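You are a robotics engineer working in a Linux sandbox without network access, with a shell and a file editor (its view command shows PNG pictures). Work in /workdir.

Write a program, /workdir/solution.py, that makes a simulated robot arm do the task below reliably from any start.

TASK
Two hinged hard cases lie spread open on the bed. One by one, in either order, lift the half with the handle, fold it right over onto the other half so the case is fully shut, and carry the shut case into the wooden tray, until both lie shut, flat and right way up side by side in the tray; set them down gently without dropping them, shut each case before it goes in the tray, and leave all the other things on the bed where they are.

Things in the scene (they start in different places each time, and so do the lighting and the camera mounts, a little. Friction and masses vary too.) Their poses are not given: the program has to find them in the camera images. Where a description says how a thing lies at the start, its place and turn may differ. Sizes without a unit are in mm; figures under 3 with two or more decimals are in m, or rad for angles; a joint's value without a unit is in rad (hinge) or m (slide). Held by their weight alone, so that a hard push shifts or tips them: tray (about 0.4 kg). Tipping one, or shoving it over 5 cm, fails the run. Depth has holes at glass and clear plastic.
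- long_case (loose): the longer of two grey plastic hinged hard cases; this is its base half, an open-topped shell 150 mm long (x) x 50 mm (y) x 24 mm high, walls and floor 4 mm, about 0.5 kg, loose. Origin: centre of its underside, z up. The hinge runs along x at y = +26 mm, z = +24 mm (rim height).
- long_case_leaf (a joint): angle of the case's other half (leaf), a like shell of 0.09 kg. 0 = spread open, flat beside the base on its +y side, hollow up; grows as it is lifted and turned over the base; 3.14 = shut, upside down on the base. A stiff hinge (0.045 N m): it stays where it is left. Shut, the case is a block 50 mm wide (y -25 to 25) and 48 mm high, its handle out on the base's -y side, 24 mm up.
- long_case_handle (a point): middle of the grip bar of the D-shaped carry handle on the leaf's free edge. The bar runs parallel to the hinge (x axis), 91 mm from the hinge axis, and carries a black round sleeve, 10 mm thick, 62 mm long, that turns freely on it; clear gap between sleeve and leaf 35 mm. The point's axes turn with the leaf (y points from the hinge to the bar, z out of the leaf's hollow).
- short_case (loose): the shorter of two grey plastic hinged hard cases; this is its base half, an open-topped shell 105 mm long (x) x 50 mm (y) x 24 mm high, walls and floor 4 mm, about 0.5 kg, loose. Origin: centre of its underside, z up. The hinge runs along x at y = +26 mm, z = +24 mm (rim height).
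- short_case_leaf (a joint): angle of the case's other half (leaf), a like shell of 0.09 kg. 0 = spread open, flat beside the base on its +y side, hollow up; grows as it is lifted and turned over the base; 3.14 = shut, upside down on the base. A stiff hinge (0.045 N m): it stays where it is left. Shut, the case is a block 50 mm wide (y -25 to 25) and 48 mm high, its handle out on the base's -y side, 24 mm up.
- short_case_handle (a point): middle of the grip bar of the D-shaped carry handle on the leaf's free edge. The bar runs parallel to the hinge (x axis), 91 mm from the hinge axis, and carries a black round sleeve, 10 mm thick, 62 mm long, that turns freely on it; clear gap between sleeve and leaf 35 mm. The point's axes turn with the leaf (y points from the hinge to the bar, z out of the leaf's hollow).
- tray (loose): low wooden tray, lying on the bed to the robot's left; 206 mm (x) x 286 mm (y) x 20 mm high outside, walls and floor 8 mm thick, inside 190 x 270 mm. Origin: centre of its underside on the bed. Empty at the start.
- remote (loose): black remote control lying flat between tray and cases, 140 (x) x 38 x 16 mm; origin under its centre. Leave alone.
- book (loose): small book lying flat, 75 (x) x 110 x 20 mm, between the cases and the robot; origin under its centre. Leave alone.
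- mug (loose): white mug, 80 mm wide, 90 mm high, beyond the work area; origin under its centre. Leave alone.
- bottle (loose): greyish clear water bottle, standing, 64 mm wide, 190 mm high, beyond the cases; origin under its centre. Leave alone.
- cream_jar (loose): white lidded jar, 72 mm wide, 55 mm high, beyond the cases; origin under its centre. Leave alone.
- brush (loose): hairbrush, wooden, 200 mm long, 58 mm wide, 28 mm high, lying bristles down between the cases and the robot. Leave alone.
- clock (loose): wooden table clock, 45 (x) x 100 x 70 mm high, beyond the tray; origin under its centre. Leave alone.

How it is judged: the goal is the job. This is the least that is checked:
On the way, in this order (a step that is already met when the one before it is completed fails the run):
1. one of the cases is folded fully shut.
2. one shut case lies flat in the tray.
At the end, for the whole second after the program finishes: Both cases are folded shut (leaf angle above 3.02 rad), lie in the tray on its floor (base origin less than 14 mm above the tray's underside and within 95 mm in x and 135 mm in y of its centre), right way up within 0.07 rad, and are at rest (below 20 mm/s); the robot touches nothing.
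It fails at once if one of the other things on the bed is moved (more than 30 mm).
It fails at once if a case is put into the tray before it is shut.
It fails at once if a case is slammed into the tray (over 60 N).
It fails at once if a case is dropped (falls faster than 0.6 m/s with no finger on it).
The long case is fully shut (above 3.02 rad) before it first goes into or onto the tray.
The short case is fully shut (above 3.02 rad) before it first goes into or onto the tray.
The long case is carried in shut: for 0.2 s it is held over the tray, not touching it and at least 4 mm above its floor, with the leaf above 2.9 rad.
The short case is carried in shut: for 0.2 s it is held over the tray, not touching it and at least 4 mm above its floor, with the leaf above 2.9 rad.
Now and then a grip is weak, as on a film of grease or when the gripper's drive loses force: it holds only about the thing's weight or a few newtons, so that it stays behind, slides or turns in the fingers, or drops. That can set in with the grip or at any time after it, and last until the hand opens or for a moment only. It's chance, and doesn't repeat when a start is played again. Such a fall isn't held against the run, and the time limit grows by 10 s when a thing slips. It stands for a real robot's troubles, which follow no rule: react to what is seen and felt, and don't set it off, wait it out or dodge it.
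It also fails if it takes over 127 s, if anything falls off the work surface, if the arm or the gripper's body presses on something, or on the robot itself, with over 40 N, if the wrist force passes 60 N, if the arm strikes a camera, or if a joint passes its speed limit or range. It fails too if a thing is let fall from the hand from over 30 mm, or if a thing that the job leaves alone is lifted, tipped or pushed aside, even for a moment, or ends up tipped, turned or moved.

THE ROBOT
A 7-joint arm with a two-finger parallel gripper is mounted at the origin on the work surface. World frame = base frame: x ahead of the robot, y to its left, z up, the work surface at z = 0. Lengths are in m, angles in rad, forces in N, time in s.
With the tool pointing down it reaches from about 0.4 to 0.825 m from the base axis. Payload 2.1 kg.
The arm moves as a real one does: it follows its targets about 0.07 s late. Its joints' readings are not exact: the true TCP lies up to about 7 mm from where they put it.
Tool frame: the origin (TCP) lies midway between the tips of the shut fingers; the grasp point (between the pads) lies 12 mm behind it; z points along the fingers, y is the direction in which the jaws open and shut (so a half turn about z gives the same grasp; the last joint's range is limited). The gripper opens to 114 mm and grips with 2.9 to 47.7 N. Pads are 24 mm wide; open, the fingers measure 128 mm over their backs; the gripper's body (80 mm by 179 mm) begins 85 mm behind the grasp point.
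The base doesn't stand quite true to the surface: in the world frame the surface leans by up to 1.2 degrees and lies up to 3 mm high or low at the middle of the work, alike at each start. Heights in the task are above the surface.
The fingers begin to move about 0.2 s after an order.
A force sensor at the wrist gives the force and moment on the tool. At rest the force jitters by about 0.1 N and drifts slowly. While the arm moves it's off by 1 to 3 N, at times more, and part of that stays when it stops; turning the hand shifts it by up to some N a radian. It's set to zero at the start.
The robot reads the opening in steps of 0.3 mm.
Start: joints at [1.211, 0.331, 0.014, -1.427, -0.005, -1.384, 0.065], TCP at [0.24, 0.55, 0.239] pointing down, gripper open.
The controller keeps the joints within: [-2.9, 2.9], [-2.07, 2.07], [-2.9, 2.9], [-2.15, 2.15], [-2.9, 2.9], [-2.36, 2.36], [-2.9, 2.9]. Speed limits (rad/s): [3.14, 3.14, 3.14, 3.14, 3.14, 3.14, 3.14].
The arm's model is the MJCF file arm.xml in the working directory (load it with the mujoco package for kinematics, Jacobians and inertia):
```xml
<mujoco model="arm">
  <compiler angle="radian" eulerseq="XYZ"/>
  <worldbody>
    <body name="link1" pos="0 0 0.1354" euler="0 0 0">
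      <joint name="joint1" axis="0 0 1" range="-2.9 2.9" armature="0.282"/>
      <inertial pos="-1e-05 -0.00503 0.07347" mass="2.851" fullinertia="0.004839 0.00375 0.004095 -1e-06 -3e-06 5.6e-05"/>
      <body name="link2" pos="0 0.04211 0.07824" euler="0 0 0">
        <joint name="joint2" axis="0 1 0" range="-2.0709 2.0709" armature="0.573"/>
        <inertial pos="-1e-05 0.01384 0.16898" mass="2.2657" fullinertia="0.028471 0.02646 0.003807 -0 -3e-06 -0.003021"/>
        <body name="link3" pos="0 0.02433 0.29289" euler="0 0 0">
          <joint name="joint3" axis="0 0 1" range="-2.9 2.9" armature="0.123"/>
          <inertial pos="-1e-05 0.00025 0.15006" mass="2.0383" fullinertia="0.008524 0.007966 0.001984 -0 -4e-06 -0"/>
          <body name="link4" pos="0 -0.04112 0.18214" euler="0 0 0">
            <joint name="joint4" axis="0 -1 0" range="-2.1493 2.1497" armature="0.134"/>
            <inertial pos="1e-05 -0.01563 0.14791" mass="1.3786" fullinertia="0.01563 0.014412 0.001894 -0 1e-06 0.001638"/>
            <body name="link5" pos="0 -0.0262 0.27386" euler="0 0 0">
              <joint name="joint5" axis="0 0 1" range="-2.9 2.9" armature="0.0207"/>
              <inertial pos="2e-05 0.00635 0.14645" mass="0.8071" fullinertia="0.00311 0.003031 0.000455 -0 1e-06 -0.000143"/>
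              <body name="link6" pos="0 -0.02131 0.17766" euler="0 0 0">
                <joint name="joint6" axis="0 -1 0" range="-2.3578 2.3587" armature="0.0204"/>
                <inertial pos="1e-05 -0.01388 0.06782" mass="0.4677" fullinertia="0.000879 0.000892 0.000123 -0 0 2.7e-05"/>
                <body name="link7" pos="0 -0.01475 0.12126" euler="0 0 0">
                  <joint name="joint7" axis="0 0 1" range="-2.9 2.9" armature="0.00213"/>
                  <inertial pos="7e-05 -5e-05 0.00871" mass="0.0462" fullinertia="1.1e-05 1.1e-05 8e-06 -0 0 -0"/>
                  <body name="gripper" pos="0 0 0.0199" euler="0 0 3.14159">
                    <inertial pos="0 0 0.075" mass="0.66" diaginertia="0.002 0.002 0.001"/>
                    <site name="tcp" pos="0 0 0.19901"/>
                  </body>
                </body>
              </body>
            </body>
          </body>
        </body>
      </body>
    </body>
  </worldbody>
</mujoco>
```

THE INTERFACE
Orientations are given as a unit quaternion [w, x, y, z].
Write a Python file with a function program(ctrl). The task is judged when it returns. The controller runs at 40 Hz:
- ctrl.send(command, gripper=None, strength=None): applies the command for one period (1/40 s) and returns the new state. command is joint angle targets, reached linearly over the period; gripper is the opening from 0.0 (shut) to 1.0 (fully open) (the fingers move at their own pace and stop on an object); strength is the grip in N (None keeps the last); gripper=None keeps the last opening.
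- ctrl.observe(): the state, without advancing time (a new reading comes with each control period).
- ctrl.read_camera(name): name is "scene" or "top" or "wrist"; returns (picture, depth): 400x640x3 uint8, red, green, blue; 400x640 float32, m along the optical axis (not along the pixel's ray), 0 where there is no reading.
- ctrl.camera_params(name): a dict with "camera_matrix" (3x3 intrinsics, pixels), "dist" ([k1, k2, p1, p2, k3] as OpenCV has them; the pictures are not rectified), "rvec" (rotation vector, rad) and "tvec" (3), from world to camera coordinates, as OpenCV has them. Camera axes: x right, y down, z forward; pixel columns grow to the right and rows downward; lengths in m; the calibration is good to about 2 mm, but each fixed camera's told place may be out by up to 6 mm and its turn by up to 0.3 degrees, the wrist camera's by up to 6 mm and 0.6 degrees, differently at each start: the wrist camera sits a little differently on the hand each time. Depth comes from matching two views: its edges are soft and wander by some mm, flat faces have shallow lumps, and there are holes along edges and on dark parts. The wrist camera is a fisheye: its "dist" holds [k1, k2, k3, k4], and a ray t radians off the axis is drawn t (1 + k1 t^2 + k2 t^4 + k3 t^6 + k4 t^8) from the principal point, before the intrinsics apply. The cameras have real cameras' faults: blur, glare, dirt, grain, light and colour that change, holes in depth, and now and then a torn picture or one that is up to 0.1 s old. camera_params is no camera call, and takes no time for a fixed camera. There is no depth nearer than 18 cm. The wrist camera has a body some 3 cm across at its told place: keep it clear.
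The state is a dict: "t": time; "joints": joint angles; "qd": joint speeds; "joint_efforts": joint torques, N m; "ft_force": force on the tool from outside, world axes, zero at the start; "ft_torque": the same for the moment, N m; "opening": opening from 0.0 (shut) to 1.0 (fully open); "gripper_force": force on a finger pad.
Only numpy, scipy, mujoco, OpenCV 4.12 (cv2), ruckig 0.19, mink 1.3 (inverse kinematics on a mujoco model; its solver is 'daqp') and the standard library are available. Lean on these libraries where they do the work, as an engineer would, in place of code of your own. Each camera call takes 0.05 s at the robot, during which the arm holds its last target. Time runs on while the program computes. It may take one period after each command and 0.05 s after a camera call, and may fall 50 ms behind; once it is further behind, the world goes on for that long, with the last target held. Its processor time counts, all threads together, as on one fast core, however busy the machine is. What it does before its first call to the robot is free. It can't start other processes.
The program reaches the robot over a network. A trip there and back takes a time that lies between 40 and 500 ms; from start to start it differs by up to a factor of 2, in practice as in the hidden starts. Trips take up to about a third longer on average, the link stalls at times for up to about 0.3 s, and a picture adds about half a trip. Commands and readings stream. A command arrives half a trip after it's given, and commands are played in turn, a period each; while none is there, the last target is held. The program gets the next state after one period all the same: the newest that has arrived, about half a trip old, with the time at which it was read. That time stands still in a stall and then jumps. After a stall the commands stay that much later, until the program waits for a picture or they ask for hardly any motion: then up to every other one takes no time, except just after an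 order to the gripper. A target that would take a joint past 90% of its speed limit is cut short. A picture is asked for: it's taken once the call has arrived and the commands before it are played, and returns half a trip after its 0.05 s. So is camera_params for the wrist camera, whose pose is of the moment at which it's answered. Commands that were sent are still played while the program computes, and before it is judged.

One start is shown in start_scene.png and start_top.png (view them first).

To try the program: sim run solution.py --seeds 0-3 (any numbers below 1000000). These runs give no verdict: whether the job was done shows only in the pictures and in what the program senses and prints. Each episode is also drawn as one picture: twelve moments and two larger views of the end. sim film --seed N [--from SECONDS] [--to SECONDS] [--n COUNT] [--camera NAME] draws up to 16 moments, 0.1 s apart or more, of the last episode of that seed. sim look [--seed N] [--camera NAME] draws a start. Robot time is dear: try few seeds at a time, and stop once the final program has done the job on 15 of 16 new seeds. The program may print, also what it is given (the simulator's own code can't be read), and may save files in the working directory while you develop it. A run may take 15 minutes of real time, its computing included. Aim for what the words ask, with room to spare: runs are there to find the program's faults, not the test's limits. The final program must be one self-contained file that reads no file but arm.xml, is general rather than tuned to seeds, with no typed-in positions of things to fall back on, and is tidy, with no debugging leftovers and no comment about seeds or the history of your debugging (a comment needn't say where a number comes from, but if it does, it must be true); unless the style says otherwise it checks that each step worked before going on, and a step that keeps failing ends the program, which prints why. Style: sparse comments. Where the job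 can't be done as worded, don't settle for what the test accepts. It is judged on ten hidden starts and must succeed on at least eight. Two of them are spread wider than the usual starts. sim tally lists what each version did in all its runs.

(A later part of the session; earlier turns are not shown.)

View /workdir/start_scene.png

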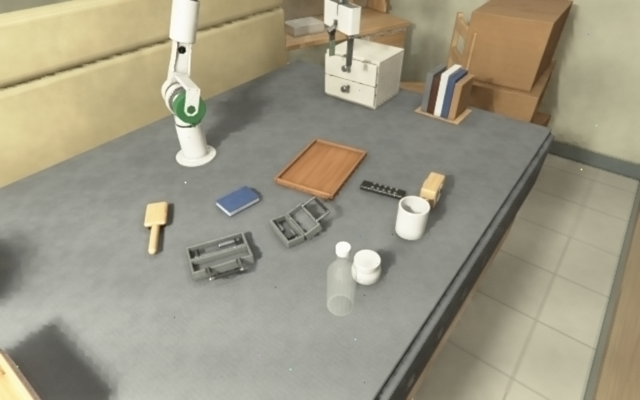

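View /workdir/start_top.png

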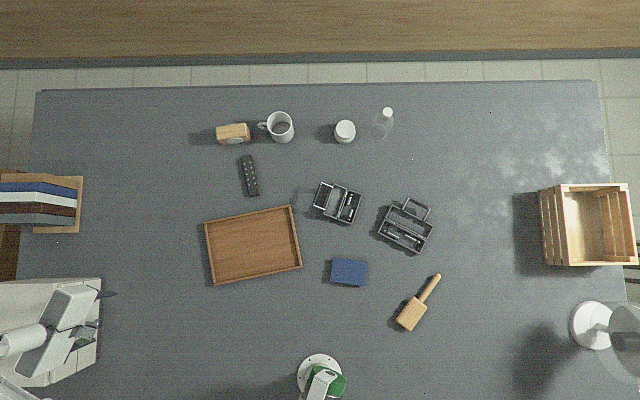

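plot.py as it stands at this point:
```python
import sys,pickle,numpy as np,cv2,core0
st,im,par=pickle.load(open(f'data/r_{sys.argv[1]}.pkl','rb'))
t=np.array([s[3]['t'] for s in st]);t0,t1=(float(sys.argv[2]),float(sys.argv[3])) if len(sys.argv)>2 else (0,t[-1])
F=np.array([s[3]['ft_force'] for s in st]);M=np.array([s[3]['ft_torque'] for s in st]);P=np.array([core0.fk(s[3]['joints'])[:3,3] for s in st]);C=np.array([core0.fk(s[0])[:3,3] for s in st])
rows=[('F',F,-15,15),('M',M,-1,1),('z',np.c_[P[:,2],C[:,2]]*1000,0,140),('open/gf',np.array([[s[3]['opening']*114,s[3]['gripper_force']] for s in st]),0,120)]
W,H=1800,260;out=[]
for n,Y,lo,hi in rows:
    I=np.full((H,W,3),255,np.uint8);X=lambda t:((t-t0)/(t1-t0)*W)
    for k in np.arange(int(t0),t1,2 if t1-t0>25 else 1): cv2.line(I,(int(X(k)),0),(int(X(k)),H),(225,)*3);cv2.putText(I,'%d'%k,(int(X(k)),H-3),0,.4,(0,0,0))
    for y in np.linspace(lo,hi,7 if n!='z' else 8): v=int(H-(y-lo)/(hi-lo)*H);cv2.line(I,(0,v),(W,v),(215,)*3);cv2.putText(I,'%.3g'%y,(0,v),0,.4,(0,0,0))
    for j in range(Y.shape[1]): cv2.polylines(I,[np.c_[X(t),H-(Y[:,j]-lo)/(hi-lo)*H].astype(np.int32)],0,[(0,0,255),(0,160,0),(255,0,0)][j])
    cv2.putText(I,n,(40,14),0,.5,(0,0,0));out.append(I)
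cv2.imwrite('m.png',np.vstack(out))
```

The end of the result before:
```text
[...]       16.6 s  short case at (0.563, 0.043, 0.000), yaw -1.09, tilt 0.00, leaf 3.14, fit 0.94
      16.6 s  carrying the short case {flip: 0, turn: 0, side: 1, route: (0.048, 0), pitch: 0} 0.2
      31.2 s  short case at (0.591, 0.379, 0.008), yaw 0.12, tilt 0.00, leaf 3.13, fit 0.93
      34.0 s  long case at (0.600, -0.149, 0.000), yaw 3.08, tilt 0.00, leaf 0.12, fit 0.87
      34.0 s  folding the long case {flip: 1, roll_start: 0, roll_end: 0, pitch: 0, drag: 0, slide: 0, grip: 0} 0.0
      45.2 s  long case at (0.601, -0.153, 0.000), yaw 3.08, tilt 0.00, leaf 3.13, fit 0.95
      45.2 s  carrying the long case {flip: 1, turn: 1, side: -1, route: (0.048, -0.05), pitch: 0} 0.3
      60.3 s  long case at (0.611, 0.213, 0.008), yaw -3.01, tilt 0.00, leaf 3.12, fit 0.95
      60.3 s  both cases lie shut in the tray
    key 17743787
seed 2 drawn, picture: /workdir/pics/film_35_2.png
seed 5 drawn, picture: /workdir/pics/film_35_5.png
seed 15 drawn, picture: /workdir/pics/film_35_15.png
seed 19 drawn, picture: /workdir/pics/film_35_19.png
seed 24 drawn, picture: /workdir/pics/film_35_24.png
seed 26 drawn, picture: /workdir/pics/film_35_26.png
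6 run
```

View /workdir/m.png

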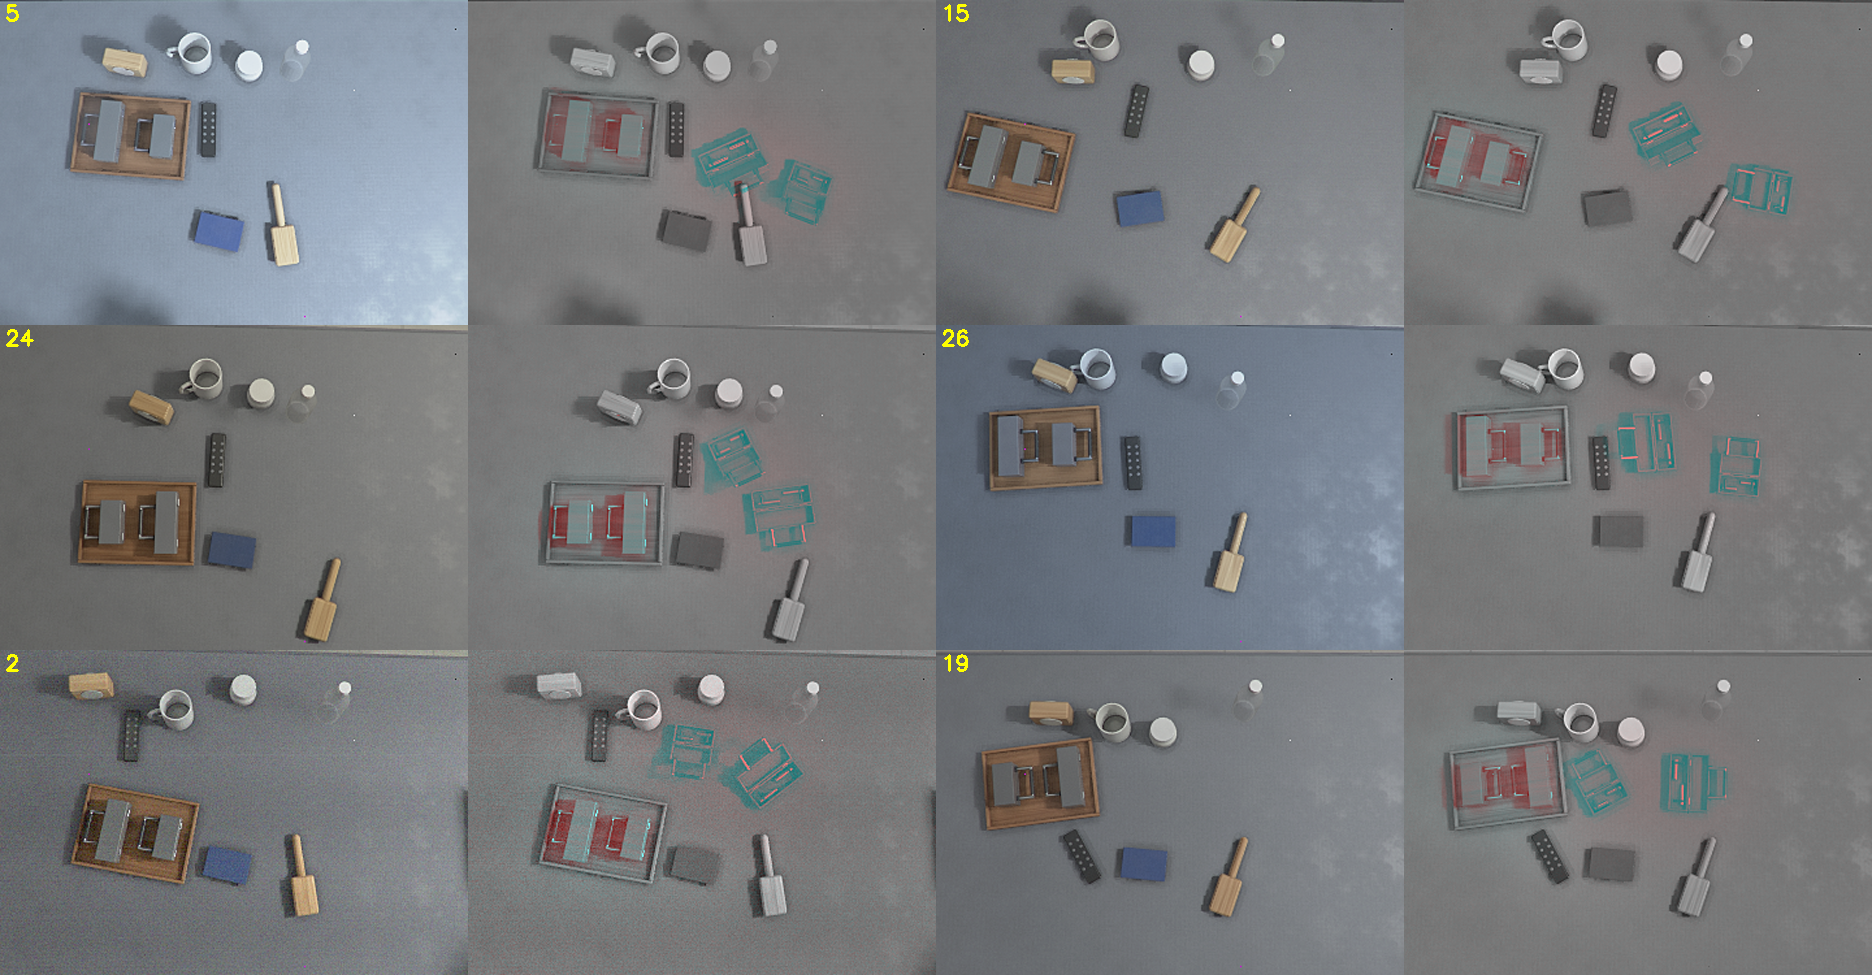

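```bash
cd /workdir; python plot.py 17367811 5 50; cat > scan.py <<'E'
import sys,pickle,numpy as np,glob,os
for f in sorted(glob.glob('data/r_*'),key=os.path.getmtime)[-int(sys.argv[1]):]:
    st,im,par=pickle.load(open(f,'rb'));out=[]
    gf=np.array([s[3]['gripper_force'] for s in st]);op=np.array([s[3]['opening']*114 for s in st]);F=np.array([s[3]['ft_force'] for s in st]);t=np.array([s[3]['t'] for s in st])
    on=np.flatnonzero(np.diff(np.r_[0,gf>.5,0]));
    for a,b in on.reshape(-1,2):
        if b-a>12: s=slice(a+4,b-4);out.append('%.0fs gf %.0f-%.0f op %.1f-%.1f Fz %.0f..%.0f'%(t[a],gf[s].min(),gf[s].max(),op[s].min(),op[s].max(),F[s,2].min(),F[s,2].max()))
    print(f[7:-4],' | '.join(out))
E
python scan.py 11
```

View /workdir/m.png

```text
17569079 13s gf 12-12 op 9.6-9.6 Fz -1..10 | 25s gf 12-22 op 50.3-50.3 Fz -9..11 | 43s gf 12-12 op 9.6-9.6 Fz -2..8 | 54s gf 12-22 op 50.3-50.3 Fz -9..13
17323451 10s gf 12-12 op 9.6-9.6 Fz -2..14 | 21s gf 12-22 op 50.3-50.3 Fz -10..10 | 39s gf 12-12 op 9.6-9.6 Fz -2..11 | 50s gf 12-22 op 50.3-50.3 Fz -8..12
17575952 11s gf 12-12 op 9.6-9.6 Fz -3..18 | 23s gf 12-22 op 50.3-50.3 Fz -9..10 | 45s gf 12-12 op 9.6-9.6 Fz -3..8 | 57s gf 12-22 op 50.3-50.3 Fz -7..11
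17640134 13s gf 12-12 op 9.6-9.6 Fz -3..12 | 28s gf 12-22 op 50.3-50.3 Fz -10..13 | 47s gf 12-12 op 9.6-9.6 Fz -1..18 | 58s gf 12-22 op 50.3-50.3 Fz -9..12
17591156 12s gf 12-12 op 9.6-9.6 Fz -3..15 | 24s gf 12-22 op 50.3-50.3 Fz -8..14 | 41s gf 12-12 op 9.6-9.6 Fz -2..6 | 52s gf 12-22 op 50.3-50.3 Fz -9..14
17371366 10s gf 12-12 op 9.6-9.6 Fz -2..5 | 21s gf 22-22 op 50.3-50.3 Fz -8..13 | 40s gf 12-12 op 9.6-9.6 Fz -3..3 | 51s gf 22-22 op 50.3-50.3 Fz -9..15
17367811 14s gf 12-12 op 9.6-9.6 Fz -2..4 | 30s gf 22-22 op 50.3-50.3 Fz -8..18 | 52s gf 12-12 op 9.6-9.6 Fz -2..7 | 63s gf 22-22 op 50.3-50.3 Fz -9..21
17435871 10s gf 12-12 op 9.6-9.6 Fz -1..4 | 21s gf 22-22 op 50.3-50.3 Fz -7..12 | 42s gf 12-12 op 9.6-9.6 Fz -2..6 | 53s gf 15-22 op 50.0-50.3 Fz -8..14
17668007 11s gf 12-12 op 9.1-9.1 Fz -3..4 | 22s gf 22-22 op 50.3-50.3 Fz -9..12 | 42s gf 12-12 op 9.6-9.6 Fz -3..6 | 53s gf 22-22 op 50.3-50.3 Fz -8..10
17778505 10s gf 12-12 op 9.6-9.6 Fz -2..7 | 21s gf 22-22 op 50.3-50.3 Fz -9..17 | 38s gf 12-12 op 9.6-9.6 Fz -2..5 | 48s gf 22-22 op 50.3-50.3 Fz -9..14
17743787 9s gf 12-12 op 9.6-9.6 Fz -3..8 | 20s gf 22-22 op 50.3-50.3 Fz -11..11 | 38s gf 12-12 op 9.6-9.6 Fz -3..8 | 49s gf 22-22 op 50.3-50.3 Fz -9..13
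```

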